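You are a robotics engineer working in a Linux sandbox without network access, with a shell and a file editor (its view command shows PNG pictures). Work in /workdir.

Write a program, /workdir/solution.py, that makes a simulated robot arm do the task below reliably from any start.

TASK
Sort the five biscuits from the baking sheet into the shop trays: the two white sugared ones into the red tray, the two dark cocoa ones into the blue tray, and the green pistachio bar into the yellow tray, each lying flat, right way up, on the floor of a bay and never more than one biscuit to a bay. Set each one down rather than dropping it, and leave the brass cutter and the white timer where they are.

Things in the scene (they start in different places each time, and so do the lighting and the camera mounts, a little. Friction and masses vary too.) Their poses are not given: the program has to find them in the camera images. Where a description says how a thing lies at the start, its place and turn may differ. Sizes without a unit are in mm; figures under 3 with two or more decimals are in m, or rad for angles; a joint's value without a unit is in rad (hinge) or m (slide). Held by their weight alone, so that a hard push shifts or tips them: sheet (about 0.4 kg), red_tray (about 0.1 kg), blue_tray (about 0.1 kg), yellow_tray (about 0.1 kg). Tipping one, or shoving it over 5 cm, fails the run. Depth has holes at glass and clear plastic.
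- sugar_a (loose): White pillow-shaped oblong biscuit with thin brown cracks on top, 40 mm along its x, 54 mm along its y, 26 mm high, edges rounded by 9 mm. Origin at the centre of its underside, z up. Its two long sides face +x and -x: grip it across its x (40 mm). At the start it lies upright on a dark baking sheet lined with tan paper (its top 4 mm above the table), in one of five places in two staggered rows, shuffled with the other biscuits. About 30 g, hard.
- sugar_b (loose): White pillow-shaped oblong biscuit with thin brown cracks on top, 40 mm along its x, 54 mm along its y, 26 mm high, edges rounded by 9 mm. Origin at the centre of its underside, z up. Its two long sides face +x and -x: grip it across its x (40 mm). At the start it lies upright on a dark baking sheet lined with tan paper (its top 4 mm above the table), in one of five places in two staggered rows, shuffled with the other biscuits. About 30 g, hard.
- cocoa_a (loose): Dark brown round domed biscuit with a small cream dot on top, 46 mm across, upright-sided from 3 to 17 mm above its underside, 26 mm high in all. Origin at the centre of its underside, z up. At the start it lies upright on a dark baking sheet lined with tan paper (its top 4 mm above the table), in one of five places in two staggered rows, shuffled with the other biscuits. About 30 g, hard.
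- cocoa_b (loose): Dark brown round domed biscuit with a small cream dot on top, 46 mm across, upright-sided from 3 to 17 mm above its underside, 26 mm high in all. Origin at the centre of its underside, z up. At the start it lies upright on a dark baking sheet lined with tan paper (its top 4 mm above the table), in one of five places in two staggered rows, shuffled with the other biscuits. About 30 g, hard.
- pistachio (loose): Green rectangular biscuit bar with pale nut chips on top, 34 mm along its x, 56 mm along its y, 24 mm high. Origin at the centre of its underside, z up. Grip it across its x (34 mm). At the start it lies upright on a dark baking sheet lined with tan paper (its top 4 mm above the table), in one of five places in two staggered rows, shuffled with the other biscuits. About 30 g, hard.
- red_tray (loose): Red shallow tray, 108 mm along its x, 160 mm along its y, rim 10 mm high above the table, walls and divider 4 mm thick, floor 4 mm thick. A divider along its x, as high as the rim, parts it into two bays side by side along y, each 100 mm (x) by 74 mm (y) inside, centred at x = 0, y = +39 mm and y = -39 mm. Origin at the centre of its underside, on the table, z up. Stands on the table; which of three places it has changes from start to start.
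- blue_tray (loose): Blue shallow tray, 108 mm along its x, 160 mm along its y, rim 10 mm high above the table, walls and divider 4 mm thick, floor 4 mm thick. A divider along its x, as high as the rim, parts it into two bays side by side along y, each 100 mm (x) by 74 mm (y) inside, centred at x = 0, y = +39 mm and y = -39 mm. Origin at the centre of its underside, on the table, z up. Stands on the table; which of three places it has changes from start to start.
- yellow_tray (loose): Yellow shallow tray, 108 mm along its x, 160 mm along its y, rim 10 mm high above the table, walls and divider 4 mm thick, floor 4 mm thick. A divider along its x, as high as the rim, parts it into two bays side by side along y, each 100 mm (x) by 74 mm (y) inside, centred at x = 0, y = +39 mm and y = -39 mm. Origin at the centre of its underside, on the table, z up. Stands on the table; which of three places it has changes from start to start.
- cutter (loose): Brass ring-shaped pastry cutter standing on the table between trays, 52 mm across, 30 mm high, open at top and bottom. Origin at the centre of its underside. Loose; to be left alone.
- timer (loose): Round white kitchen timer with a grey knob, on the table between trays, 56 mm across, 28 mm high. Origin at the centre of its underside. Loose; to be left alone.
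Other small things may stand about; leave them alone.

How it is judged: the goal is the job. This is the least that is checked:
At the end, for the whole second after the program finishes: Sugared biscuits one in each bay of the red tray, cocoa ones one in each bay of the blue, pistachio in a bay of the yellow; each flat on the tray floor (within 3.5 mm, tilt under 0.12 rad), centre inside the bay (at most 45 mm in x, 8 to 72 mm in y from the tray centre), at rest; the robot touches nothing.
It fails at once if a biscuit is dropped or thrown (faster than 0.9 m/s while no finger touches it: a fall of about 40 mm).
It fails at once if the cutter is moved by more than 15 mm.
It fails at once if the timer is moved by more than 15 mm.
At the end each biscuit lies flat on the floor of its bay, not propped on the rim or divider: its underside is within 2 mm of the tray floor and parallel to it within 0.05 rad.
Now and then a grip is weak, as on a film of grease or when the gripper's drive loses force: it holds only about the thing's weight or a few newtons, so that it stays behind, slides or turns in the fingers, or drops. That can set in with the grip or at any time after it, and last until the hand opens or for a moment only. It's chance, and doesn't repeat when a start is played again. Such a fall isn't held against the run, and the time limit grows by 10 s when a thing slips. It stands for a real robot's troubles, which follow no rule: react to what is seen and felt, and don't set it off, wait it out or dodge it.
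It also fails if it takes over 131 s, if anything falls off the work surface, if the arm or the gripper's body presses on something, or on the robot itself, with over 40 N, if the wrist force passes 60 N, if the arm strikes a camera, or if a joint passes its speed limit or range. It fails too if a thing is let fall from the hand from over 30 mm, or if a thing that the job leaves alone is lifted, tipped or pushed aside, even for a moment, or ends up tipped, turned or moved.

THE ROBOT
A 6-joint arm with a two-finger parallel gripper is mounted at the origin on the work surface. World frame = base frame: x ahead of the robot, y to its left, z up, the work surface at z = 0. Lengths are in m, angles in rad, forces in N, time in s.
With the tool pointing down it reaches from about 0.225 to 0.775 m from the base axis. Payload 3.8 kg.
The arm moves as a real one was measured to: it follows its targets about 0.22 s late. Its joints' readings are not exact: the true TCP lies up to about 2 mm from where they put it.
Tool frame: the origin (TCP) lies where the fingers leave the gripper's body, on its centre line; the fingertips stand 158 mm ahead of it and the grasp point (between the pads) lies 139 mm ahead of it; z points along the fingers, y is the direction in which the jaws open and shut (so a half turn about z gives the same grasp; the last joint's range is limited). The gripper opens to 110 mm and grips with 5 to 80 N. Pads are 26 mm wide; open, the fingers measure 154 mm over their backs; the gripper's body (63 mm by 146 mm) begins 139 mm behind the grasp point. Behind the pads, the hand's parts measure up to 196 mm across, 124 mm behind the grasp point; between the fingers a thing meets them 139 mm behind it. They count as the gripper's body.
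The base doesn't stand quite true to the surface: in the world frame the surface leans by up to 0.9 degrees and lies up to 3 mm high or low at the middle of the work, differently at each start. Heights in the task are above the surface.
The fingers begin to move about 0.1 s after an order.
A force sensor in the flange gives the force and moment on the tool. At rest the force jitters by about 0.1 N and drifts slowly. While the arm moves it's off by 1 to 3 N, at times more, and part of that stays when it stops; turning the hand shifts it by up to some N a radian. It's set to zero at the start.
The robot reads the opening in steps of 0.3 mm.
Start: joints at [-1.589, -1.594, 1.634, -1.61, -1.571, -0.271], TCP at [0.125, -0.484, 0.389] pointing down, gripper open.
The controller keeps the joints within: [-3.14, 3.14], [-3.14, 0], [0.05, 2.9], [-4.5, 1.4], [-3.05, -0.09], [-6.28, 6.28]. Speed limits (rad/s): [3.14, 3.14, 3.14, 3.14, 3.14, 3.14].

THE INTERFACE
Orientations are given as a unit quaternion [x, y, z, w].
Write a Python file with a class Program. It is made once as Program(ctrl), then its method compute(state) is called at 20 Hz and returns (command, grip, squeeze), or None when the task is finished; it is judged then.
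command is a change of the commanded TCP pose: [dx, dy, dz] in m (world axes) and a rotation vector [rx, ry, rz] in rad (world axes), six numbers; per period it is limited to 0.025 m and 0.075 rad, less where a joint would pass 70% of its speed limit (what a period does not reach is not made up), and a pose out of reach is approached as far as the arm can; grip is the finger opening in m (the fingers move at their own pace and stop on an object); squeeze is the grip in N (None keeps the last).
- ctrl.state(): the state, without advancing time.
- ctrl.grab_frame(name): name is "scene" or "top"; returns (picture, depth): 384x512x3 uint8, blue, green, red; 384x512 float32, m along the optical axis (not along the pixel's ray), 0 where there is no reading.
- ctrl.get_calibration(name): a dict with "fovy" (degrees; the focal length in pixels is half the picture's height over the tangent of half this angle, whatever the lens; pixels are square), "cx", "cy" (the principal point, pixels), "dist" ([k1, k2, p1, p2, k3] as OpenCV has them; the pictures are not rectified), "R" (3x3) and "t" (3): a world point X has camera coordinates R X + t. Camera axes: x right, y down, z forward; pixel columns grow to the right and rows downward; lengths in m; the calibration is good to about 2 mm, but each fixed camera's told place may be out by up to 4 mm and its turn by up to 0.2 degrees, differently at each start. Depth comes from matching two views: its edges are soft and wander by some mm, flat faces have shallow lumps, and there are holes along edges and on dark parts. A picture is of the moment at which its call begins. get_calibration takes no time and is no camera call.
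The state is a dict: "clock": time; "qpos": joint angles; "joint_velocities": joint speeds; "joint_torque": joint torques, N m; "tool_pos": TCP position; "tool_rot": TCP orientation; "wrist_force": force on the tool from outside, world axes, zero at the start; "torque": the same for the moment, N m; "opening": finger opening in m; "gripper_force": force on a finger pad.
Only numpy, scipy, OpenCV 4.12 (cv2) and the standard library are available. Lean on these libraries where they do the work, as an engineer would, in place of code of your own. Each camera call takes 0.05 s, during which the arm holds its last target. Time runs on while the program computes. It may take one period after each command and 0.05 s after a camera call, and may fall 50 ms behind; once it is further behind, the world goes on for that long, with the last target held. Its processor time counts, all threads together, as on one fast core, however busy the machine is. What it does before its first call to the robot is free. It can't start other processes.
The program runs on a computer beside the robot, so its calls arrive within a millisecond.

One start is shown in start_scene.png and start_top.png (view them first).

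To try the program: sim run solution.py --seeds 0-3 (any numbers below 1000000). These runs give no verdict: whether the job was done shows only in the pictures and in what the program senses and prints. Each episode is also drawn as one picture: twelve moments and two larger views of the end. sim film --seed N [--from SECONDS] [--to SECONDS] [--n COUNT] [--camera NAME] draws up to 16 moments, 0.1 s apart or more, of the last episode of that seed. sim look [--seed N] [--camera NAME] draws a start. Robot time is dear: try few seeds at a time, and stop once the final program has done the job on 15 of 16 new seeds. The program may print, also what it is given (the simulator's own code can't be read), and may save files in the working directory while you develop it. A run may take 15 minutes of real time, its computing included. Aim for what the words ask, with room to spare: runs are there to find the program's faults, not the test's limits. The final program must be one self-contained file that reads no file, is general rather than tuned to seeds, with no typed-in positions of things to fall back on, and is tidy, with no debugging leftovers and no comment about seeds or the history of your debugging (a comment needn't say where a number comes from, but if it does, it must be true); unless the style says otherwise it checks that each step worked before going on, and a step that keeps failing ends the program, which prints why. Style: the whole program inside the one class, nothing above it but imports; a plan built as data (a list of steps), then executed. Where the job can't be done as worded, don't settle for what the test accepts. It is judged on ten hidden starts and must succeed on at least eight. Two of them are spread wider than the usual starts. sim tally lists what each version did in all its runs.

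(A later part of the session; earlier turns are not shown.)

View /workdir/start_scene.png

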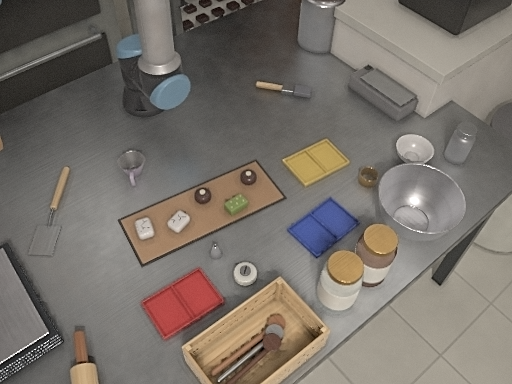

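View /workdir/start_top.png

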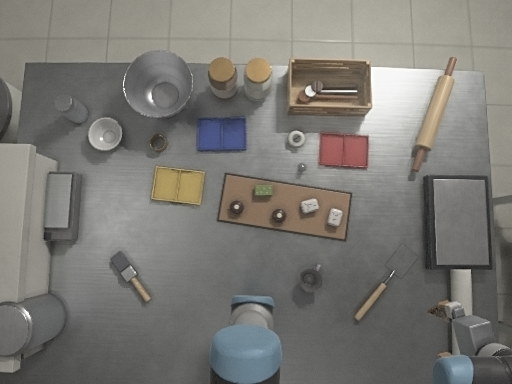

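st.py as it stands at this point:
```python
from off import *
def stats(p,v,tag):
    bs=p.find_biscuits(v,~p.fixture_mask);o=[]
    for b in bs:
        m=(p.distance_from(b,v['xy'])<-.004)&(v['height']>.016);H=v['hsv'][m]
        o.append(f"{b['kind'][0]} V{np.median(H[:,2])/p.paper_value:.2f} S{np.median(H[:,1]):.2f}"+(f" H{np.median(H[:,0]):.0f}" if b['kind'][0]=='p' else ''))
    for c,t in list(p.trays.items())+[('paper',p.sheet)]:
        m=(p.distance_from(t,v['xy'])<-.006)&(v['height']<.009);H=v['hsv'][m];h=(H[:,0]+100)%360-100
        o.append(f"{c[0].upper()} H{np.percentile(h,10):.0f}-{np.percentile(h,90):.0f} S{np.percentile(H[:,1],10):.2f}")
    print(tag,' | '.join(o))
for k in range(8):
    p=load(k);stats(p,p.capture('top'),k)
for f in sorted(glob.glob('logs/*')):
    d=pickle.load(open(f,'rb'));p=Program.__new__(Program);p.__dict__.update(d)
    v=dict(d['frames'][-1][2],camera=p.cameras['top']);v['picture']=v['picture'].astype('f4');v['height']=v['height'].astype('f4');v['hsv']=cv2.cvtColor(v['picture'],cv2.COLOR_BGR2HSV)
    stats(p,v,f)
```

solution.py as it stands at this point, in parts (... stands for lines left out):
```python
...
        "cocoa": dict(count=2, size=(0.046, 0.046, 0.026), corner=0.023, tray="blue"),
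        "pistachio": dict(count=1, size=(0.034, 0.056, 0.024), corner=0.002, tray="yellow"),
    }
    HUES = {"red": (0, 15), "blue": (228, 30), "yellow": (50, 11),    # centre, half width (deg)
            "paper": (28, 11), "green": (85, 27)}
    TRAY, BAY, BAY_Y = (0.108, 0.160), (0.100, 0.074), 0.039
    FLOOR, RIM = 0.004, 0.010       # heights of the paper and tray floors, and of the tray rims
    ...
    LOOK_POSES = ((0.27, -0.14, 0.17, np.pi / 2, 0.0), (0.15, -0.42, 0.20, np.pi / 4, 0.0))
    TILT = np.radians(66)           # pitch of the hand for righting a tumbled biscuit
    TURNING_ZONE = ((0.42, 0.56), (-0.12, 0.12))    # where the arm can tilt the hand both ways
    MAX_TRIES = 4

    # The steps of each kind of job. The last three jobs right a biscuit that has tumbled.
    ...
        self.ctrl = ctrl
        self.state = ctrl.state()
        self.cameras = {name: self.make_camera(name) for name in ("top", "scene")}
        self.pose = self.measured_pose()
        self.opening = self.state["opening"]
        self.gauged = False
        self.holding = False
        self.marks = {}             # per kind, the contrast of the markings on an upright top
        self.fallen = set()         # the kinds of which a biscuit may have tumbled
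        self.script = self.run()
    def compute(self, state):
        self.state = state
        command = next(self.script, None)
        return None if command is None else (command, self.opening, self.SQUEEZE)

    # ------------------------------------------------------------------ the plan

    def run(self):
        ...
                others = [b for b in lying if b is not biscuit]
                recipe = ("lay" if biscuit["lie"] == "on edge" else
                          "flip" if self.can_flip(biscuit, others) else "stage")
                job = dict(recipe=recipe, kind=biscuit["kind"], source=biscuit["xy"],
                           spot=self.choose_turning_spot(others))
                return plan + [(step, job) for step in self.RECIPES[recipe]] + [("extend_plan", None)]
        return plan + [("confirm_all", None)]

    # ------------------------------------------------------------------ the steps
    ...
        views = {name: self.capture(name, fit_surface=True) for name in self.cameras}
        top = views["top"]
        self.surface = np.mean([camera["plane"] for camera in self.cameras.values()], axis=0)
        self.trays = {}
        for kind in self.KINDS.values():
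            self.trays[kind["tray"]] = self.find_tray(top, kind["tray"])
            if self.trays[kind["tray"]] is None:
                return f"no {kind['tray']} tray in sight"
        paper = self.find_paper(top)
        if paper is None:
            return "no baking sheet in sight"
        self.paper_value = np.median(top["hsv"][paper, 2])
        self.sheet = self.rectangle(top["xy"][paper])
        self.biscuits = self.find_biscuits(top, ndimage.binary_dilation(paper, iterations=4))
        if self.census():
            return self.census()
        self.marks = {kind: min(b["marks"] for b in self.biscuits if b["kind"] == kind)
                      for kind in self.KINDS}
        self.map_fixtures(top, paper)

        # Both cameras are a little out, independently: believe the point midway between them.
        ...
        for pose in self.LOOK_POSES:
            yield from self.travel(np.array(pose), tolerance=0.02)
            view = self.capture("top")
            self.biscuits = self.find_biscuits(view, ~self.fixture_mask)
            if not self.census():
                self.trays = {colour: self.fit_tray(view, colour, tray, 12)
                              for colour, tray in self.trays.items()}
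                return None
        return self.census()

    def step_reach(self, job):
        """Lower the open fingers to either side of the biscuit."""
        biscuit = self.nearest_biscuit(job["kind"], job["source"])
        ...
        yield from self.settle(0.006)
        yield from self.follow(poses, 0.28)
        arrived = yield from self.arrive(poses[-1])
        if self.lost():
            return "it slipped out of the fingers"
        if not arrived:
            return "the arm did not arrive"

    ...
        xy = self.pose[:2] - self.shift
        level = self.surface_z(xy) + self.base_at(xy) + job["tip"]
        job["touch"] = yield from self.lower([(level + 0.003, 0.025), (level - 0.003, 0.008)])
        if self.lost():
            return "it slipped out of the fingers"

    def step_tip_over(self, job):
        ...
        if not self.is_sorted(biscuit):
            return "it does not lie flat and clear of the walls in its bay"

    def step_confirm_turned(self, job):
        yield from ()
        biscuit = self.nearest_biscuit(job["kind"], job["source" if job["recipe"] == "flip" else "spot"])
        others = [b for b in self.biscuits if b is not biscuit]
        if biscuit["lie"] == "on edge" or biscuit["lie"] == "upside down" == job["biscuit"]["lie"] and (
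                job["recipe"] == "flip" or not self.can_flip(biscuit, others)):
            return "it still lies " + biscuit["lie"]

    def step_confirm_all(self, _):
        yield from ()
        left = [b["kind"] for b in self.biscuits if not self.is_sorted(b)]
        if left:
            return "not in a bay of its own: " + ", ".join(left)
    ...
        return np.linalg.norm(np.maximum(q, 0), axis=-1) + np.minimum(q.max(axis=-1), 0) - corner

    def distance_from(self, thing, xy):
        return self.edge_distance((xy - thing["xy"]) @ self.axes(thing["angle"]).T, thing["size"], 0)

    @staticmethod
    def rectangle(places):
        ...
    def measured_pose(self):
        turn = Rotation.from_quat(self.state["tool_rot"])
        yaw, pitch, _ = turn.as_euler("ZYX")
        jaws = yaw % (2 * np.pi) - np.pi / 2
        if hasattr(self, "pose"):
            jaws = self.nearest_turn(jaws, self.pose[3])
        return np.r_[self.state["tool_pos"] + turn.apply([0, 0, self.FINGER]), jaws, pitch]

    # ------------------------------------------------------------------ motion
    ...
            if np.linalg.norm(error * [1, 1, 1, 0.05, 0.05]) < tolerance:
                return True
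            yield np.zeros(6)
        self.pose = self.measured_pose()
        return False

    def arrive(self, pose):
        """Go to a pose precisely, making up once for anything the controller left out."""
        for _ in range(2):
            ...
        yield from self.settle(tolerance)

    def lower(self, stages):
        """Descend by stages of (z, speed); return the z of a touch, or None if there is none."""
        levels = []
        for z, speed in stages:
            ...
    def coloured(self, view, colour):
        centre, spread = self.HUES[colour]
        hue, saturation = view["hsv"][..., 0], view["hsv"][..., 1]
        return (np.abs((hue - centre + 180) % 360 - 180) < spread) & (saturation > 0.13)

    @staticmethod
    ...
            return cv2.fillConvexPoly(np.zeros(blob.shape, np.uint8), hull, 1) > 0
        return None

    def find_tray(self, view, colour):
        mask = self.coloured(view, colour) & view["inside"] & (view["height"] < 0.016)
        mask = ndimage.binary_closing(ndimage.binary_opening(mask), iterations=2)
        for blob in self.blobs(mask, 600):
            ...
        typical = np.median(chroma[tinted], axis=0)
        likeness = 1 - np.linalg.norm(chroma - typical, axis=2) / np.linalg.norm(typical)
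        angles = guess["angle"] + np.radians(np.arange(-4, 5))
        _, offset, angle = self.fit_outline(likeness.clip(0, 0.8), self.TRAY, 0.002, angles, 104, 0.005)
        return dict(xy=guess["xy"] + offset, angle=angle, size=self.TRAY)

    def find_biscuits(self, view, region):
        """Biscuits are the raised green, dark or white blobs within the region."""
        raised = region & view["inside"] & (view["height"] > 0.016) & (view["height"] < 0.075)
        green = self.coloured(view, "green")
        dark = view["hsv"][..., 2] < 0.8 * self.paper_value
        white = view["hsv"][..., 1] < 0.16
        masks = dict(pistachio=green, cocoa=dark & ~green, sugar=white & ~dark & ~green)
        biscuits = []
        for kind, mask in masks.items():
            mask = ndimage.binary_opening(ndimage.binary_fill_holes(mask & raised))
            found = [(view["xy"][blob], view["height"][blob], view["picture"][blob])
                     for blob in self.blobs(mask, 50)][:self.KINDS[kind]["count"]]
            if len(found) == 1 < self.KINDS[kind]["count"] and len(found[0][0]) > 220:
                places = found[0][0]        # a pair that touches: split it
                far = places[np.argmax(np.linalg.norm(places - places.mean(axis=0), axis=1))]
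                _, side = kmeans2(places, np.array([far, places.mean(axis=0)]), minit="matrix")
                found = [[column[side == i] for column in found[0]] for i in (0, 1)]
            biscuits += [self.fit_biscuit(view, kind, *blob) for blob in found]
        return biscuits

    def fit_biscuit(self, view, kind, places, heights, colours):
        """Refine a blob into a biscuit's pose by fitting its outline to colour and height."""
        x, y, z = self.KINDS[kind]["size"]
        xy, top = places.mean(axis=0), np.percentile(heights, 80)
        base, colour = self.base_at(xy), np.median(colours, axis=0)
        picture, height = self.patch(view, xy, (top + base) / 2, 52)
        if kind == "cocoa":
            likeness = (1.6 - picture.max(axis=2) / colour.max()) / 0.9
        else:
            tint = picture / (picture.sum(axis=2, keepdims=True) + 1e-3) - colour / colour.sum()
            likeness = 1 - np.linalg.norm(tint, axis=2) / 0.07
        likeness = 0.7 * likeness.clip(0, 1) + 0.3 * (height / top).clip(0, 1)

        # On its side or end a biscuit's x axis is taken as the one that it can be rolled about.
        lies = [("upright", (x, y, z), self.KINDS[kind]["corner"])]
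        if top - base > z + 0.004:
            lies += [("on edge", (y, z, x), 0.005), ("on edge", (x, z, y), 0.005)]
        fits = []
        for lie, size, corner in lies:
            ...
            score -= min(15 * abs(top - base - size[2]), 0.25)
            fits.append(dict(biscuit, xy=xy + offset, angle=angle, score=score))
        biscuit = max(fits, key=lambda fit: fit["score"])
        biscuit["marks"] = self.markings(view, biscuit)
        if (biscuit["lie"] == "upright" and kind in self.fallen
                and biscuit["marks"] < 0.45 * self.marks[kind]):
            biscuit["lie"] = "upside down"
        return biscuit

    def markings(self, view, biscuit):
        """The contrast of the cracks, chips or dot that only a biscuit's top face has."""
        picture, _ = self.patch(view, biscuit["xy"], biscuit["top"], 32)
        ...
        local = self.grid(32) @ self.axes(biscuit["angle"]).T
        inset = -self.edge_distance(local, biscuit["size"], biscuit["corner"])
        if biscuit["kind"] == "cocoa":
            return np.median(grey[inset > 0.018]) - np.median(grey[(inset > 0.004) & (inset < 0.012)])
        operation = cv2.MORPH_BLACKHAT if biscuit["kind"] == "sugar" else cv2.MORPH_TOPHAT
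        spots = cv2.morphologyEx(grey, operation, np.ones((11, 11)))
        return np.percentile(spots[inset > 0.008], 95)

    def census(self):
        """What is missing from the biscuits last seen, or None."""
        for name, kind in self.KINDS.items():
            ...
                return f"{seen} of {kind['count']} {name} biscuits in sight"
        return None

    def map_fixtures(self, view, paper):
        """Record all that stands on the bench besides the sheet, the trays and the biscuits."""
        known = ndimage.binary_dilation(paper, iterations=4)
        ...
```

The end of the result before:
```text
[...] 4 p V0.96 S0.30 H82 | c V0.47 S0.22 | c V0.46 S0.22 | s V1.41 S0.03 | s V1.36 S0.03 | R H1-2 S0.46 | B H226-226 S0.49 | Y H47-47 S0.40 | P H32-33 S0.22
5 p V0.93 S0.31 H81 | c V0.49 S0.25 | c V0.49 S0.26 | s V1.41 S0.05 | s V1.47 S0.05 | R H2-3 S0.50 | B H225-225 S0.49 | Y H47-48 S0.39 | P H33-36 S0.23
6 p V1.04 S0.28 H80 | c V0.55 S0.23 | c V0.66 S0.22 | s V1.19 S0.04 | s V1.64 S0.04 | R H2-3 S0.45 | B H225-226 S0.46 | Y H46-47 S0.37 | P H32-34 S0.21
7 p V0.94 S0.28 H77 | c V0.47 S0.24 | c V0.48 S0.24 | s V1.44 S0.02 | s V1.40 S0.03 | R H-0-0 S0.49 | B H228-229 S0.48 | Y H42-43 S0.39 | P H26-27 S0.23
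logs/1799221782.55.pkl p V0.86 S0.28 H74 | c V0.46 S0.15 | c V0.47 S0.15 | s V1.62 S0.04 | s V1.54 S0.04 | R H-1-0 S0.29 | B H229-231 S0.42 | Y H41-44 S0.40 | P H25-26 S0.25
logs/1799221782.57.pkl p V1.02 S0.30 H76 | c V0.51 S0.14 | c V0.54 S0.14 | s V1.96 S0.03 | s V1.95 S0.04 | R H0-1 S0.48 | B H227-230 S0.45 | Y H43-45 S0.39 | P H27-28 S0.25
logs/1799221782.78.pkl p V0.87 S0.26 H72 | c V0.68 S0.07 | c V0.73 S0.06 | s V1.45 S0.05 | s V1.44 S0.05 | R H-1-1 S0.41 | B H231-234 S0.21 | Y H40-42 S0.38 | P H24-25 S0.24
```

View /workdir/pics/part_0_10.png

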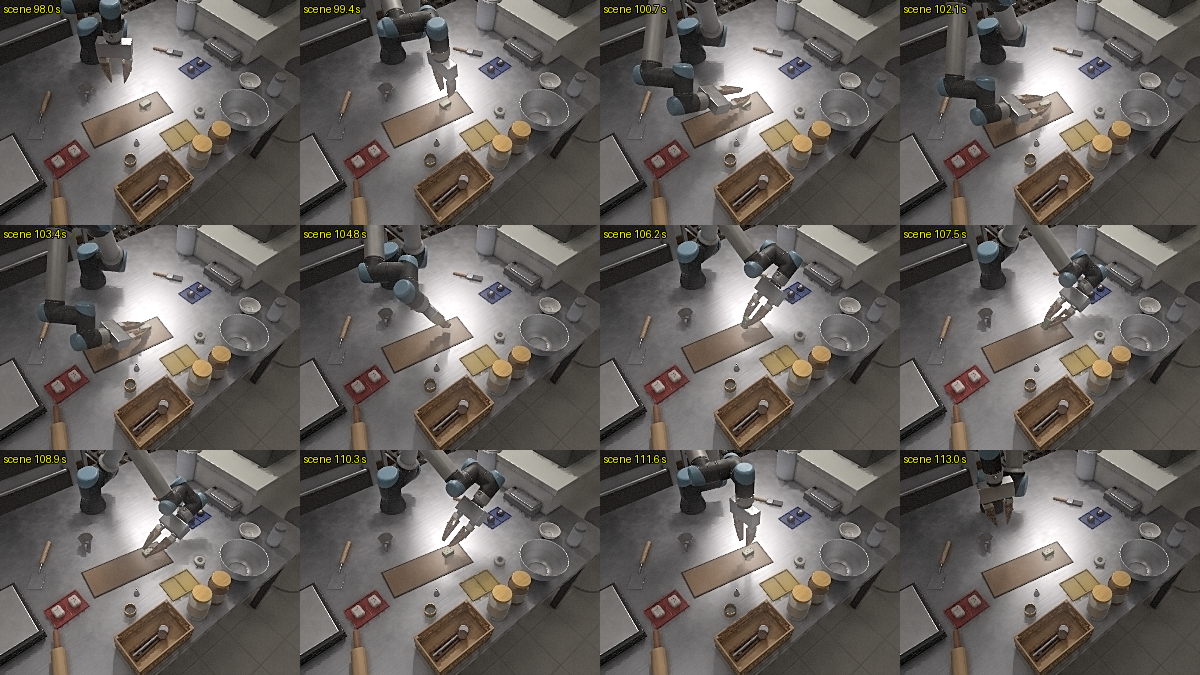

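```bash
cd /workdir; python3 - <<'E'
s=open('solution.py').read()
def rep(a,b):
    global s
    assert s.count(a)==1,(s.count(a),a); s=s.replace(a,b)
def span(a,b,new):
    global s
    i=s.index(a);j=s.index(b,i);s=s[:i]+new+s[j:]
rep('"yellow": (50, 11)','"yellow": (47, 14)');rep('"paper": (28, 11)','"paper": (28, 13)');rep('saturation > 0.13','saturation > 0.10')
rep('MAX_TRIES = 4','MAX_TRIES = 5')
span('        self.trays = {}\n','        self.paper_value','''        paper = self.find_paper(top)
        if paper is None:
            return "no baking sheet in sight"
        on_sheet = ndimage.binary_dilation(paper, iterations=4)
        for colour in (kind["tray"] for kind in self.KINDS.values()):
            self.trays[colour] = self.find_tray(top, colour, ~on_sheet)
            if self.trays[colour] is None:
                return f"no {colour} tray in sight"
''')
rep('''        self.biscuits = self.find_biscuits(top, ndimage.binary_dilation(paper, iterations=4))
        if self.census():
            return self.census()
''','''        missing = self.find_biscuits(top, on_sheet)
        if missing:
            return missing
''')
rep('self.map_fixtures(top, paper)','self.map_fixtures(top, on_sheet)')
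span('            self.biscuits = self.find_biscuits(view, ~self','    def step_reach','''            missing = self.find_biscuits(view, ~self.fixture_mask)
            if not missing:
                self.trays = {colour: self.fit_tray(view, colour, tray, 12)
                              for colour, tray in self.trays.items()}
                break
        return missing

''')
rep('''def find_tray(self, view, colour):
        mask = self.coloured(view, colour) & view["inside"]''','''def find_tray(self, view, colour, region):
        mask = self.coloured(view, colour) & region & view["inside"]''')
span('    def find_biscuits','    def fit_biscuit','''    def find_biscuits(self, view, region):
        """Find the five raised green, dark or white blobs; return what is missing, if anything."""
        raised = region & view["inside"] & (view["height"] > 0.016) & (view["height"] < 0.075)
        green = self.coloured(view, "green")
        pale = view["hsv"][..., 1] < 0.16
        for level in (0.9, 1.1, 0.75):      # glare brightens the cocoa, shade darkens the sugar
            dark = view["hsv"][..., 2] < level * self.paper_value
            masks = dict(pistachio=green, cocoa=dark & ~green, sugar=pale & ~dark & ~green)
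            found = {kind: self.split_blobs(view, mask & raised, self.KINDS[kind]["count"])
                     for kind, mask in masks.items()}
            missing = [kind for kind in found if len(found[kind]) < self.KINDS[kind]["count"]]
            if not missing:
                self.biscuits = [self.fit_biscuit(view, kind, blob)
                                 for kind in found for blob in found[kind]]
                return None
        return "cannot see every biscuit of: " + ", ".join(missing)

    def split_blobs(self, view, mask, count):
        """Up to `count` biscuit-sized parts of a mask; a pair that touches is cut in two."""
        solid = ndimage.binary_fill_holes(ndimage.binary_opening(mask))
        blobs = self.blobs(solid, 50)[:count]
        if count == 2 and len(blobs) == 1 and blobs[0].sum() > 220:
            places = view["xy"][blobs[0]]
            middle = places.mean(axis=0)
            far = places[np.argmax(np.linalg.norm(places - middle, axis=1))]
            sides = np.full(mask.shape, -1)
            sides[blobs[0]] = kmeans2(places, np.array([far, 2 * middle - far]), minit="matrix")[1]
            blobs = [sides == 0, sides == 1]
        return blobs

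''')
rep('def fit_biscuit(self, view, kind, places, heights, colours):','def fit_biscuit(self, view, kind, blob):')
rep('''        xy, top = places.mean(axis=0), np.percentile(heights, 80)
        base, colour = self.base_at(xy), np.median(colours, axis=0)
''','''        xy, top = view["xy"][blob].mean(axis=0), np.percentile(view["height"][blob], 80)
        base, colour = self.base_at(xy), np.median(view["picture"][blob], axis=0)
''')
span('        biscuit["marks"] = self.markings','    def markings','''        if biscuit["lie"] == "upright":
            biscuit["marks"] = self.markings(view, biscuit)
            unmoved = any(b["lie"] == "upright" and np.linalg.norm(b["xy"] - biscuit["xy"]) < 0.004
                          for b in self.biscuits)
            if kind in self.fallen and not unmoved and biscuit["marks"] < 0.45 * self.marks[kind]:
                biscuit["lie"] = "upside down"
        return biscuit

''')
rep('''        if top - base > z + 0.004:
''','''        if top - base > z + 0.004 and self.marks:
''')
span('    def census','    def map_fixtures','')
span('    def map_fixtures','        glass =','''    def map_fixtures(self, view, on_sheet):
        """Record all that stands on the bench besides the sheet, the trays and the biscuits."""
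        known = on_sheet & (view["height"] < 0.012)
        for biscuit in self.biscuits:
            known |= self.distance_from(biscuit, view["xy"]) < 0.016
        for tray in self.trays.values():
            known |= (self.distance_from(tray, view["xy"]) < 0.008) & (view["height"] < 0.016)
''')
span('            if self.lost():\n                break\n            if forces','        return None\n\n    # ------------------------------------------------------------------ seeing','''            if forces[-1] - np.median(forces[-16:-1]) > self.CONTACT or self.lost():
                # The arm lags its target, so pull the target past the touch before easing back.
                touch = self.measured_pose()[2] + 0.0003
                for lift in (touch - z, 0.0, 0.0, 0.0):
                    yield self.command(np.r_[self.pose[:2], touch + lift, self.pose[3:]])
                return touch
''')
rep('"""Descend by stages of (z, speed); return the z of a touch, or None if there is none."""','"""Descend by stages of (z, speed); return the z at which a touch or slip stopped it."""')
span('    def step_confirm_turned','    def step_confirm_all','''    def step_confirm_turned(self, job):
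        """Check that a tumbled biscuit has come a stage nearer to lying right way up."""
        yield from ()
        biscuit = self.nearest_biscuit(job["kind"], job["spot"])
        others = [b for b in self.biscuits if b is not biscuit]
        if job["recipe"] == "stage" and biscuit["lie"] == "upside down":
            return None if self.can_flip(biscuit, others) else "no room to turn it over"
        if biscuit["lie"] == job["biscuit"]["lie"]:
            return "it still lies " + biscuit["lie"]

''')
rep('''                job = dict(recipe=recipe, kind=biscuit["kind"], source=biscuit["xy"],
                           spot=self.choose_turning_spot(others))
                return plan + [(step, job) for step in self.RECIPES[recipe]] + [("extend_plan", None)]
''','''                spot = biscuit["xy"] if recipe == "flip" else self.choose_turning_spot(others)
                job = dict(recipe=recipe, kind=biscuit["kind"], source=biscuit["xy"], spot=spot)
                plan += [(step, job) for step in self.RECIPES[recipe]]
                return plan + [("extend_plan", None)]
''')
rep('''        self.pose = self.measured_pose()
        self.opening = self.state["opening"]
        self.gauged = False
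        self.holding = False
''','''        self.pose = np.zeros(5)     # the pose last commanded
        self.pose = self.measured_pose()
        self.opening = self.state["opening"]
        self.holding = False
        self.surface = None         # the work surface as z = a x + b y + c
        self.gauged = False         # whether the fingers have felt the surface's height
        self.shift = np.zeros(2)    # from places as the overhead camera sees them to the arm's
        self.sheet, self.trays, self.biscuits = None, {}, []
        self.fixtures = None        # rows of x, y, height of all that must be left alone
        self.fixture_mask = None    # the same in the overhead picture
        self.paper_value = None     # the paper's brightness
''')
rep('''        jaws = yaw % (2 * np.pi) - np.pi / 2
        if hasattr(self, "pose"):
            jaws = self.nearest_turn(jaws, self.pose[3])
''','''        jaws = self.pose[3] + (yaw - np.pi / 2 - self.pose[3] + np.pi) % (2 * np.pi) - np.pi
''')
rep('''        return self.edge_distance((xy - thing["xy"]) @ self.axes(thing["angle"]).T, thing["size"], 0)
''','''        local = (xy - thing["xy"]) @ self.axes(thing["angle"]).T
        return self.edge_distance(local, thing["size"], 0)
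''')
rep('''        _, offset, angle = self.fit_outline(likeness.clip(0, 0.8), self.TRAY, 0.002, angles, 104, 0.005)
''','''        _, offset, angle = self.fit_outline(likeness.clip(0, 0.8), self.TRAY, 0.002, angles,
                                            half=104, blur=0.005)
''')
rep('''            return np.median(grey[inset > 0.018]) - np.median(grey[(inset > 0.004) & (inset < 0.012)])
''','''            dot, ring = inset > 0.018, np.abs(inset - 0.008) < 0.004
            return np.median(grey[dot]) - np.median(grey[ring])
''')
open('solution.py','w').write(s)
E
OMP_NUM_THREADS=1 python3 st.py; OMP_NUM_THREADS=1 python3 off.py | grep -c . ; awk 'length>100' solution.py; cat solution.py
```

```text
0 survey None 1.82 [0.  0.5]
64
"""Sort five biscuits from the baking sheet into the bays of their trays."""
from collections import Counter

import cv2
import numpy as np
from scipy import ndimage
from scipy.cluster.vq import kmeans2
from scipy.spatial import cKDTree
from scipy.spatial.transform import Rotation


class Program:
    """Surveys the bench, builds a list of steps and runs it, planning anew after a failed step.

    A step is a generator: it yields arm commands, and returns None or what went wrong.
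    A pose is [x, y, z of the fingertips, direction of the jaws, pitch about that direction].
    A height is measured from the work surface. An angle is that of a thing's own x axis.
    """

    KINDS = {
        "sugar": dict(count=2, size=(0.040, 0.054, 0.026), corner=0.006, tray="red"),
        "cocoa": dict(count=2, size=(0.046, 0.046, 0.026), corner=0.023, tray="blue"),
        "pistachio": dict(count=1, size=(0.034, 0.056, 0.024), corner=0.002, tray="yellow"),
    }
    HUES = {"red": (0, 15), "blue": (228, 30), "yellow": (47, 14),    # centre, half width (deg)
            "paper": (28, 13), "green": (85, 27)}
    TRAY, BAY, BAY_Y = (0.108, 0.160), (0.100, 0.074), 0.039
    FLOOR, RIM = 0.004, 0.010       # heights of the paper and tray floors, and of the tray rims
    AREA = ((0.25, 0.95), (-0.62, 0.62))    # the part of the bench ahead of the parked arm

    DT = 0.05
    FINGER = 0.158                  # from the TCP to the fingertips
    TIP = 0.009                     # fingertips above a held biscuit's underside, to clear the rims
    SQUEEZE = 15.0
    CONTACT = 4.0                   # rise of the wrist force that counts as a touch
    HOVER = 0.09
    MARGIN = 0.020                  # room kept under a carried biscuit
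    LOOK_POSES = ((0.27, -0.14, 0.17, np.pi / 2, 0.0), (0.15, -0.42, 0.20, np.pi / 4, 0.0))
    TILT = np.radians(66)           # pitch of the hand for righting a tumbled biscuit
    TURNING_ZONE = ((0.42, 0.56), (-0.12, 0.12))    # where the arm can tilt the hand both ways
    MAX_TRIES = 5

    # The steps of each kind of job. The last three jobs right a biscuit that has tumbled.
    RECIPES = {
        "sort": ("reach", "grip", "carry", "set_down", "release", "look", "confirm_sorted"),
        "lay": ("reach", "grip", "carry", "tip_over", "release", "look", "confirm_turned"),
        "stage": ("reach", "grip", "carry", "set_down", "release", "look", "confirm_turned"),
        "flip": ("reach", "grip", "tip_over", "release", "look", "confirm_turned"),
    }

    def __init__(self, ctrl):
        self.ctrl = ctrl
        self.state = ctrl.state()
        self.cameras = {name: self.make_camera(name) for name in ("top", "scene")}
        self.pose = np.zeros(5)     # the pose last commanded
        self.pose = self.measured_pose()
        self.opening = self.state["opening"]
        self.holding = False
        self.surface = None         # the work surface as z = a x + b y + c
        self.gauged = False         # whether the fingers have felt the surface's height
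        self.shift = np.zeros(2)    # from places as the overhead camera sees them to the arm's
        self.sheet, self.trays, self.biscuits = None, {}, []
        self.fixtures = None        # rows of x, y, height of all that must be left alone
        self.fixture_mask = None    # the same in the overhead picture
        self.paper_value = None     # the paper's brightness
        self.marks = {}             # per kind, the contrast of the markings on an upright top
        self.fallen = set()         # the kinds of which a biscuit may have tumbled
        self.script = self.run()

    def compute(self, state):
        self.state = state
        command = next(self.script, None)
        return None if command is None else (command, self.opening, self.SQUEEZE)

    # ------------------------------------------------------------------ the plan

    def run(self):
        plan = [("survey", None), ("extend_plan", None)]
        failures = Counter()
        while plan:
            name, job = plan.pop(0)
            if name == "extend_plan":
                plan += self.make_plan()
                continue
            problem = yield from getattr(self, "step_" + name)(job)
            if problem is None:
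                continue
            if job:
                self.fallen.add(job["kind"])
            label = f"{name} {job['kind']}" if job else name
            failures[label] += 1
            print(f"{self.state['clock']:.1f} s, {label}: {problem}")
            if failures[label] >= self.MAX_TRIES:
                print(f"Stopped: '{label}' failed {failures[label]} times: {problem}")
                yield from self.step_withdraw(None)
                return
            retry = ["survey"] if name == "survey" else ["withdraw", "look"]
            plan = [(step, None) for step in retry + ["extend_plan"]]
        print(f"Done at {self.state['clock']:.1f} s: all five biscuits are seen in their bays.")

    def make_plan(self):
        """List the steps for the unsorted biscuits, the one with most room around it first."""
        plan = []
        lying = list(self.biscuits)
        todo = [b for b in lying if not self.is_sorted(b)]
        while todo:
            options = []
            for biscuit in todo:
                others = [b for b in lying if b is not biscuit]
                bay = self.choose_bay(biscuit, others)
                if bay is not None and biscuit["lie"] == "upright":
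                    options.append((self.choose_grasp(biscuit, others)[0], biscuit, bay, others))
            if not options:
                break
            _, biscuit, bay, others = max(options, key=lambda option: option[0])
            job = dict(recipe="sort", kind=biscuit["kind"], source=biscuit["xy"], bay=bay)
            plan += [(step, job) for step in self.RECIPES["sort"]]
            centre, angle = self.bay_pose(biscuit["kind"], bay)
            lying = others + [dict(biscuit, xy=centre, angle=angle + np.pi / 2)]
            todo = [b for b in todo if b is not biscuit]

        # A tumbled biscuit waits until the sheet is clear; how it then lies decides what follows.
        for biscuit in todo:
            if biscuit["lie"] != "upright":
                others = [b for b in lying if b is not biscuit]
                recipe = ("lay" if biscuit["lie"] == "on edge" else
                          "flip" if self.can_flip(biscuit, others) else "stage")
                spot = biscuit["xy"] if recipe == "flip" else self.choose_turning_spot(others)
                job = dict(recipe=recipe, kind=biscuit["kind"], source=biscuit["xy"], spot=spot)
                plan += [(step, job) for step in self.RECIPES[recipe]]
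                return plan + [("extend_plan", None)]
        return plan + [("confirm_all", None)]

    # ------------------------------------------------------------------ the steps

    def step_survey(self, _):
        """Find the surface, the trays, the biscuits and everything that must be left alone."""
        yield from self.wait(self.DT)
        views = {name: self.capture(name, fit_surface=True) for name in self.cameras}
        top = views["top"]
        self.surface = np.mean([camera["plane"] for camera in self.cameras.values()], axis=0)
        paper = self.find_paper(top)
        if paper is None:
            return "no baking sheet in sight"
        on_sheet = ndimage.binary_dilation(paper, iterations=4)
        for colour in (kind["tray"] for kind in self.KINDS.values()):
            self.trays[colour] = self.find_tray(top, colour, ~on_sheet)
            if self.trays[colour] is None:
                return f"no {colour} tray in sight"
        self.paper_value = np.median(top["hsv"][paper, 2])
        self.sheet = self.rectangle(top["xy"][paper])
        missing = self.find_biscuits(top, on_sheet)
        if missing:
            return missing
        self.marks = {kind: min(b["marks"] for b in self.biscuits if b["kind"] == kind)
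                      for kind in self.KINDS}
        self.map_fixtures(top, on_sheet)

        # Both cameras are a little out, independently: believe the point midway between them.
        gaps = [self.fit_tray(views["scene"], colour, tray, 20)["xy"] - tray["xy"]
                for colour, tray in self.trays.items()]
        self.shift = np.median(gaps, axis=0) / 2

    def step_look(self, _):
        """Move the arm out of the overhead camera's way and find everything again."""
        for pose in self.LOOK_POSES:
            yield from self.travel(np.array(pose), tolerance=0.02)
            view = self.capture("top")
            missing = self.find_biscuits(view, ~self.fixture_mask)
            if not missing:
                self.trays = {colour: self.fit_tray(view, colour, tray, 12)
                              for colour, tray in self.trays.items()}
                break
        return missing

    def step_reach(self, job):
        """Lower the open fingers to either side of the biscuit."""
        biscuit = self.nearest_biscuit(job["kind"], job["source"])
        others = [b for b in self.biscuits if b is not biscuit]
        if job["recipe"] == "sort" and biscuit["lie"] != "upright":
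            return "it lies " + biscuit["lie"]
        xy, base, pitch, tip = biscuit["xy"], biscuit["base"], 0.0, self.TIP
        if job["recipe"] == "flip":
            biscuit = self.squared_to_arm(biscuit)
            jaws, self.opening = biscuit["angle"], biscuit["size"][0] + 0.024
            xy, pitch, tip = xy + 0.006 * self.axes(jaws)[1], -self.TILT, 0.015
        else:
            room, jaws, self.opening = self.choose_grasp(biscuit, others)
            if room < -0.012:
                return "no room for the fingers"
            if job["recipe"] == "lay":
                tip = biscuit["size"][2] / 2 - 0.007
        job.update(biscuit=biscuit, others=others, jaws=jaws, tip=tip)

        yield from self.travel(self.pose_at(xy, self.HOVER, jaws), tolerance=0.03)
        yield from self.move(self.pose_at(xy, self.HOVER, jaws, pitch), 0.15)
        above = biscuit["top"] + (0.006 if self.gauged and not pitch else 0.014)
        if not (yield from self.arrive(self.pose_at(xy, above, jaws, pitch))):
            return "the arm did not arrive"

        level = self.surface_z(xy) + base
        if self.gauged:
            touch = yield from self.lower([(level + tip, 0.022)])
            if touch is None:
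                return None
            if touch > level + max(tip, self.RIM) + 0.003:
                return "the fingers met something on the way down"
            job["tip"] = touch + 0.002 - level      # a finger stands on a rim: grip from there
        else:
            # The cameras leave the surface a few mm uncertain, so the first reach feels for it.
            touch = yield from self.lower([(level + 0.009, 0.022), (level - 0.012, 0.007)])
            if touch is None or touch > level + 0.012:
                return "the fingers did not find the sheet where it was seen"
            self.surface[2] += touch - level
            self.gauged = True
        yield from self.move(self.pose_at(xy, base + job["tip"], jaws, pitch), 0.05)
        yield from self.settle(0.001)

    def step_grip(self, job):
        """Close on the biscuit; open and close again if the pads report a feeble squeeze."""
        wide = self.opening
        for _ in range(self.MAX_TRIES):
            self.opening = 0.0
            yield from self.wait_for_fingers()
            if not -0.008 < self.state["opening"] - job["biscuit"]["size"][0] < 0.004:
                return f"the fingers closed to {self.state['opening'] * 1e3:.0f} mm"
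            if self.state["gripper_force"] > self.SQUEEZE / 2:
                self.holding = True
                return None
            print(f"{self.state['clock']:.1f} s, weak grip on {job['kind']}: gripping again")
            self.opening = wide
            yield from self.wait_for_fingers()
        return "the grip stays weak"

    def step_carry(self, job):
        """Lift the biscuit and take it, low and around other things, to above its place."""
        if job["recipe"] == "sort":
            goal, angle = self.bay_pose(job["kind"], job["bay"])
            jaws = self.nearest_turn(angle + np.pi / 2, job["jaws"])
        else:
            goal, jaws = job["spot"], self.nearest_turn(0.0, job["jaws"])
        route, heights = self.choose_route(job["biscuit"]["xy"], goal, job["others"])
        turns = np.linspace(job["jaws"], jaws, len(route))
        poses = np.array([self.pose_at(xy, height + job["tip"], turn)
                          for xy, height, turn in zip(route, heights, turns)])
        yield from self.move(poses[0], 0.12)
        yield from self.settle(0.006)
        yield from self.follow(poses, 0.28)
        arrived = yield from self.arrive(poses[-1])
        if self.lost():
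            return "it slipped out of the fingers"
        if not arrived:
            return "the arm did not arrive"

    def step_set_down(self, job):
        """Lower the biscuit until the wrist feels the floor take its weight."""
        xy = self.pose[:2] - self.shift
        level = self.surface_z(xy) + self.base_at(xy) + job["tip"]
        job["touch"] = yield from self.lower([(level + 0.003, 0.025), (level - 0.003, 0.008)])
        if self.lost():
            return "it slipped out of the fingers"

    def step_tip_over(self, job):
        """Pitch the hand and set the biscuit down past its balance, so that it settles flat."""
        self.fallen.add(job["kind"])
        xy = self.pose[:2] - self.shift
        level = self.surface_z(xy) + self.base_at(xy)
        yield from self.move(np.r_[self.pose[:2], level + 0.048, self.pose[3:]], 0.12)
        arrived = yield from self.arrive(np.r_[self.pose[:4], self.TILT])
        if arrived:
            yield from self.lower([(level + 0.013, 0.018)])
        if self.lost():
            return "it slipped out of the fingers"
        if not arrived:
            return "the arm did not arrive"

    def step_release(self, _):
        self.holding = False
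        self.opening = min(self.state["opening"] + 0.012, 0.11)
        yield from self.wait_for_fingers()
        if self.state["opening"] < self.opening - 0.003:
            return "the fingers did not open"
        yield from self.rise()

    def step_withdraw(self, _):
        """Leave the hand empty and clear; whatever it still holds is first set down."""
        if self.holding and not self.lost():
            yield from self.lower([(self.surface_z(self.pose[:2]) + self.TIP - 0.002, 0.015)])
        self.holding = False
        self.opening = min(max(self.opening, self.state["opening"] + 0.012), 0.11)
        yield from self.wait_for_fingers()
        yield from self.rise()

    def step_confirm_sorted(self, job):
        """Check the biscuit just set down, and learn the camera's error from where it lies."""
< truncated lines 298-545 >
... False

    def arrive(self, pose):
        """Go to a pose precisely, making up once for anything the controller left out."""
        for _ in range(2):
            yield from self.move(pose, 0.15)
            if (yield from self.settle(0.002)):
                return not self.lost()
        return False

    def follow(self, poses, speed):
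        """Pass through the poses, easing in and out; stop if the biscuit is lost."""
        poses = np.vstack([self.pose, poses])
        legs = np.diff(poses, axis=0)
        if np.abs(legs).max() < 1e-6:
            return
        lengths = np.linalg.norm(legs[:, :3], axis=1)
        turns = np.linalg.norm(legs[:, 3:], axis=1)
        swings = lengths / np.linalg.norm(poses[1:, :2], axis=1)    # the wrist undoes these too
        times = np.max([lengths / speed, turns / 1.1, (turns + swings) / 1.8], axis=0)
        times = np.r_[0, np.cumsum(times + 1e-9)]
        count = int(np.ceil(max(1.5 * times[-1], 0.3) / self.DT))
        for u in np.linspace(0, 1, count + 1)[1:]:
            if self.lost():
                return
            now = times[-1] * u * u * (3 - 2 * u)
            yield self.command([np.interp(now, times, column) for column in poses.T])

    def move(self, pose, speed):
        yield from self.follow([pose], speed)

    def rise(self):
        pose = self.pose.copy()
        pose[2] = max(pose[2], self.HOVER)
        yield from self.move(pose, 0.2)
        yield from self.move(np.r_[pose[:4], 0.0], 0.2)
        yield from self.settle(0.025)

    def travel(self, goal, tolerance):
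        """Move the empty hand, arching over whatever is in the way."""
        poses = np.linspace(self.pose, goal, 16)
        clear = self.skyline(poses[:, :2], self.fixtures) + self.surface_z(poses[:, :2]) + 0.03
        poses[1:-1, 2] = np.maximum(poses[:, 2], ndimage.maximum_filter1d(clear, 3))[1:-1]
        yield from self.follow(poses, 0.42)
        yield from self.settle(tolerance)

    def lower(self, stages):
        """Descend by stages of (z, speed); return the z at which a touch or slip stopped it."""
        levels = []
        for z, speed in stages:
            levels += list(np.arange((levels or [self.pose[2]])[-1], z, -speed * self.DT)[1:]) + [z]
        forces = [self.state["wrist_force"][2]]
        for z in levels + [levels[-1]] * 7:
            yield self.command(np.r_[self.pose[:2], z, self.pose[3:]])
            forces.append(self.state["wrist_force"][2])
            if forces[-1] - np.median(forces[-16:-1]) > self.CONTACT or self.lost():
                # The arm lags its target, so pull the target past the touch before easing back.
                touch = self.measured_pose()[2] + 0.0003
                for lift in (touch - z, 0.0, 0.0, 0.0):
                    yield self.command(np.r_[self.pose[:2], touch + lift, self.pose[3:]])
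                return touch
        return None

    # ------------------------------------------------------------------ seeing

    def make_camera(self, name):
        camera = dict(self.ctrl.get_calibration(name))
        focal = 192 / np.tan(np.radians(camera["fovy"]) / 2)
        camera["K"] = np.array([[focal, 0, camera["cx"]], [0, focal, camera["cy"]], [0, 0, 1]])
        pixels = np.dstack(np.meshgrid(np.arange(512.0), np.arange(384.0)))
        rays = cv2.undistortPoints(pixels.reshape(-1, 1, 2), camera["K"], camera["dist"])
        camera["rays"] = np.dstack([rays.reshape(384, 512, 2), np.ones((384, 512))]) @ camera["R"]
        camera["origin"] = -camera["R"].T @ camera["t"]
        return camera

    def capture(self, name, fit_surface=False):
        """Average a few frames into colour, world position and height for each pixel."""
        camera = self.cameras[name]
        pictures, depths = map(np.float32, zip(*[self.ctrl.grab_frame(name) for _ in range(3)]))
        picture = pictures.mean(axis=0)
        weight = cv2.GaussianBlur(np.float32(depths > 0).mean(axis=0), (0, 0), 0.7)
        depth = cv2.GaussianBlur(depths.mean(axis=0), (0, 0), 0.7) / np.maximum(weight, 1e-6)
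        valid = weight > 0.3
        origin, rays = camera["origin"], camera["rays"]
        depth = np.where(valid, depth, -origin[2] / rays[..., 2])
        points = origin + rays * depth[..., None]
        xy, z = points[..., :2], points[..., 2]
        low, high = np.array(self.AREA).T
        inside = ((xy > low) & (xy < high)).all(axis=2)
        if fit_surface:
            bench = inside & valid & (np.abs(z) < 0.025)
            terms, level = np.c_[xy[bench], np.ones(bench.sum())][::5], z[bench][::5]
            keep = np.ones(len(level), bool)
            for band in (0.008, 0.004, 0.003, 0.0025, 0.0025, 0.0025):
                camera["plane"] = np.linalg.lstsq(terms[keep], level[keep], rcond=None)[0]
                keep = np.abs(level - terms @ camera["plane"]) < band
            grey = np.median(picture[bench][::5][keep], axis=0)
            camera["balance"] = np.float32(grey.mean() / grey)
        height = np.where(valid, z - xy @ camera["plane"][:2] - camera["plane"][2], 0)
        picture *= camera["balance"]
        return dict(camera=camera, picture=picture, hsv=cv2.cvtColor(picture, cv2.COLOR_BGR2HSV),
                    xy=xy, height=np.float32(height), inside=inside, valid=valid)

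    def coloured(self, view, colour):
        centre, spread = self.HUES[colour]
        hue, saturation = view["hsv"][..., 0], view["hsv"][..., 1]
        return (np.abs((hue - centre + 180) % 360 - 180) < spread) & (saturation > 0.10)

    @staticmethod
    def blobs(mask, least):
        """The connected parts of a mask that have at least so many pixels, largest first."""
        _, labels, stats, _ = cv2.connectedComponentsWithStats(np.uint8(mask), connectivity=4)
        areas = stats[:, cv2.CC_STAT_AREA]
        return [labels == i for i in np.argsort(-areas) if i and areas[i] >= least]

    @staticmethod
    def grid(half):
        """Offsets in x and y of a square raster with 1 mm cells."""
        return np.dstack(np.mgrid[-half:half + 1, -half:half + 1]) * 0.001

    def patch(self, view, xy, height, half):
        """Colour and height on a raster around a place, as if seen from straight above."""
        camera = view["camera"]
        places = xy + self.grid(half)
        z = places @ camera["plane"][:2] + camera["plane"][2] + height
        pixels = cv2.projectPoints(np.dstack([places, z]).reshape(-1, 3),
                                   cv2.Rodrigues(camera["R"])[0], camera["t"], camera["K"],
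                                   camera["dist"])[0]
        pixels = np.float32(pixels).reshape(places.shape)
        return [cv2.remap(view[key], pixels, None, cv2.INTER_LINEAR)
                for key in ("picture", "height")]

    def fit_outline(self, likeness, size, corner, angles, half, blur):
        """Slide and turn an outline over a patch; return its best score, offset and angle."""
        fits = []
        for angle in angles:
            edge = self.edge_distance(self.grid(half) @ self.axes(angle).T, size, corner) / blur
            template = np.float32(-edge * np.exp(-edge ** 2 / 2))
            scores = cv2.matchTemplate(np.float32(likeness), template / template.clip(0).sum(),
                                       cv2.TM_CCORR)
            _, score, _, (column, row) = cv2.minMaxLoc(scores)
            fits.append((score, (np.array([row, column]) - len(scores) // 2) * 0.001, angle))
        return max(fits, key=lambda fit: fit[0])

    def find_paper(self, view):
        tan = self.coloured(view, "paper") & view["inside"] & (view["height"] < 0.009)
        for blob in self.blobs(ndimage.binary_opening(tan, iterations=2), 1500):
            hull = cv2.convexHull(cv2.findNonZero(np.uint8(blob)))
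            return cv2.fillConvexPoly(np.zeros(blob.shape, np.uint8), hull, 1) > 0
        return None

    def find_tray(self, view, colour, region):
        mask = self.coloured(view, colour) & region & view["inside"] & (view["height"] < 0.016)
        mask = ndimage.binary_closing(ndimage.binary_opening(mask), iterations=2)
        for blob in self.blobs(mask, 600):
            guess = self.rectangle(view["xy"][blob])
            if np.abs(guess["size"] - self.TRAY).max() < 0.025:
                return self.fit_tray(view, colour, guess, 12)
        return None

    def fit_tray(self, view, colour, guess, reach):
        """Refine a tray's pose, by up to `reach` mm, from the edge of its colour."""
        picture, _ = self.patch(view, guess["xy"], self.RIM / 2, 104 + reach)
        tinted = self.coloured(dict(hsv=cv2.cvtColor(picture, cv2.COLOR_BGR2HSV)), colour)
        if not tinted.any():
            return guess
        chroma = picture - picture.mean(axis=2, keepdims=True)
        typical = np.median(chroma[tinted], axis=0)
        likeness = 1 - np.linalg.norm(chroma - typical, axis=2) / np.linalg.norm(typical)
        angles = guess["angle"] + np.radians(np.arange(-4, 5))
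        _, offset, angle = self.fit_outline(likeness.clip(0, 0.8), self.TRAY, 0.002, angles,
                                            half=104, blur=0.005)
        return dict(xy=guess["xy"] + offset, angle=angle, size=self.TRAY)

    def find_biscuits(self, view, region):
        """Find the five raised green, dark or white blobs; return what is missing, if anything."""
        raised = region & view["inside"] & (view["height"] > 0.016) & (view["height"] < 0.075)
        green = self.coloured(view, "green")
        pale = view["hsv"][..., 1] < 0.16
        for level in (0.9, 1.1, 0.75):      # glare brightens the cocoa, shade darkens the sugar
            dark = view["hsv"][..., 2] < level * self.paper_value
            masks = dict(pistachio=green, cocoa=dark & ~green, sugar=pale & ~dark & ~green)
            found = {kind: self.split_blobs(view, mask & raised, self.KINDS[kind]["count"])
                     for kind, mask in masks.items()}
            missing = [kind for kind in found if len(found[kind]) < self.KINDS[kind]["count"]]
            if not missing:
                self.biscuits = [self.fit_biscuit(view, kind, blob)
                                 for kind in found for blob in found[kind]]
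                return None
        return "cannot see every biscuit of: " + ", ".join(missing)

    def split_blobs(self, view, mask, count):
        """Up to `count` biscuit-sized parts of a mask; a pair that touches is cut in two."""
        solid = ndimage.binary_fill_holes(ndimage.binary_opening(mask))
        blobs = self.blobs(solid, 50)[:count]
        if count == 2 and len(blobs) == 1 and blobs[0].sum() > 220:
            places = view["xy"][blobs[0]]
            middle = places.mean(axis=0)
            far = places[np.argmax(np.linalg.norm(places - middle, axis=1))]
            sides = np.full(mask.shape, -1)
            sides[blobs[0]] = kmeans2(places, np.array([far, 2 * middle - far]), minit="matrix")[1]
            blobs = [sides == 0, sides == 1]
        return blobs

    def fit_biscuit(self, view, kind, blob):
        """Refine a blob into a biscuit's pose by fitting its outline to colour and height."""
        x, y, z = self.KINDS[kind]["size"]
        xy, top = view["xy"][blob].mean(axis=0), np.percentile(view["height"][blob], 80)
        base, colour = self.base_at(xy), np.median(view["picture"][blob], axis=0)
        picture, height = self.patch(view, xy, (top + base) / 2, 52)
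        if kind == "cocoa":
            likeness = (1.6 - picture.max(axis=2) / colour.max()) / 0.9
        else:
            tint = picture / (picture.sum(axis=2, keepdims=True) + 1e-3) - colour / colour.sum()
            likeness = 1 - np.linalg.norm(tint, axis=2) / 0.07
        likeness = 0.7 * likeness.clip(0, 1) + 0.3 * (height / top).clip(0, 1)

        # On its side or end a biscuit's x axis is taken as the one that it can be rolled about.
        lies = [("upright", (x, y, z), self.KINDS[kind]["corner"])]
        if top - base > z + 0.004 and self.marks:
            lies += [("on edge", (y, z, x), 0.005), ("on edge", (x, z, y), 0.005)]
        fits = []
        for lie, size, corner in lies:
            biscuit = dict(kind=kind, lie=lie, size=size, corner=corner, top=top, base=base)
            angles = [0.0] if self.is_round(biscuit) else np.radians(np.arange(0, 180, 3))
            score, offset, angle = self.fit_outline(likeness, size, corner, angles, 42, 0.003)
            score -= min(15 * abs(top - base - size[2]), 0.25)
            fits.append(dict(biscuit, xy=xy + offset, angle=angle, score=score))
        biscuit = max(fits, key=lambda fit: fit["score"])
        if biscuit["lie"] == "upright":
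            biscuit["marks"] = self.markings(view, biscuit)
            unmoved = any(b["lie"] == "upright" and np.linalg.norm(b["xy"] - biscuit["xy"]) < 0.004
                          for b in self.biscuits)
            if kind in self.fallen and not unmoved and biscuit["marks"] < 0.45 * self.marks[kind]:
                biscuit["lie"] = "upside down"
        return biscuit

    def markings(self, view, biscuit):
        """The contrast of the cracks, chips or dot that only a biscuit's top face has."""
        picture, _ = self.patch(view, biscuit["xy"], biscuit["top"], 32)
        grey = np.log(picture.mean(axis=2) + 1)
        local = self.grid(32) @ self.axes(biscuit["angle"]).T
        inset = -self.edge_distance(local, biscuit["size"], biscuit["corner"])
        if biscuit["kind"] == "cocoa":
            dot, ring = inset > 0.018, np.abs(inset - 0.008) < 0.004
            return np.median(grey[dot]) - np.median(grey[ring])
        operation = cv2.MORPH_BLACKHAT if biscuit["kind"] == "sugar" else cv2.MORPH_TOPHAT
        spots = cv2.morphologyEx(grey, operation, np.ones((11, 11)))
        return np.percentile(spots[inset > 0.008], 95)

    def map_fixtures(self, view, on_sheet):
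        """Record all that stands on the bench besides the sheet, the trays and the biscuits."""
        known = on_sheet & (view["height"] < 0.012)
        for biscuit in self.biscuits:
            known |= self.distance_from(biscuit, view["xy"]) < 0.016
        for tray in self.trays.values():
            known |= (self.distance_from(tray, view["xy"]) < 0.008) & (view["height"] < 0.016)
        glass = ndimage.binary_opening(~view["valid"], iterations=2) & ~known
        solid = ndimage.binary_opening((view["height"] > 0.006) & ~known, np.ones((2, 2)))
        self.fixture_mask = ndimage.binary_dilation(solid | glass)
        # Depth makes thin things look lower than they are and misses glass altogether.
        height = np.where(glass, 0.10, np.maximum(view["height"] + 0.005, 0.05))
        mask = (solid | glass) & view["inside"] & (view["height"] < 0.25)
        mask[1::2] = mask[:, 1::2] = False
        self.fixtures = np.c_[view["xy"][mask], height[mask]]
Traceback (most recent call last):
  File "/workdir/st.py", line 12, in <module>
    p=load(k);stats(p,p.capture('top'),k)
              ~~~~~^^^^^^^^^^^^^^^^^^^^^^
  File "/workdir/st.py", line 4, in stats
    for b in bs:
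             ^^
TypeError: 'NoneType' object is not iterable
```

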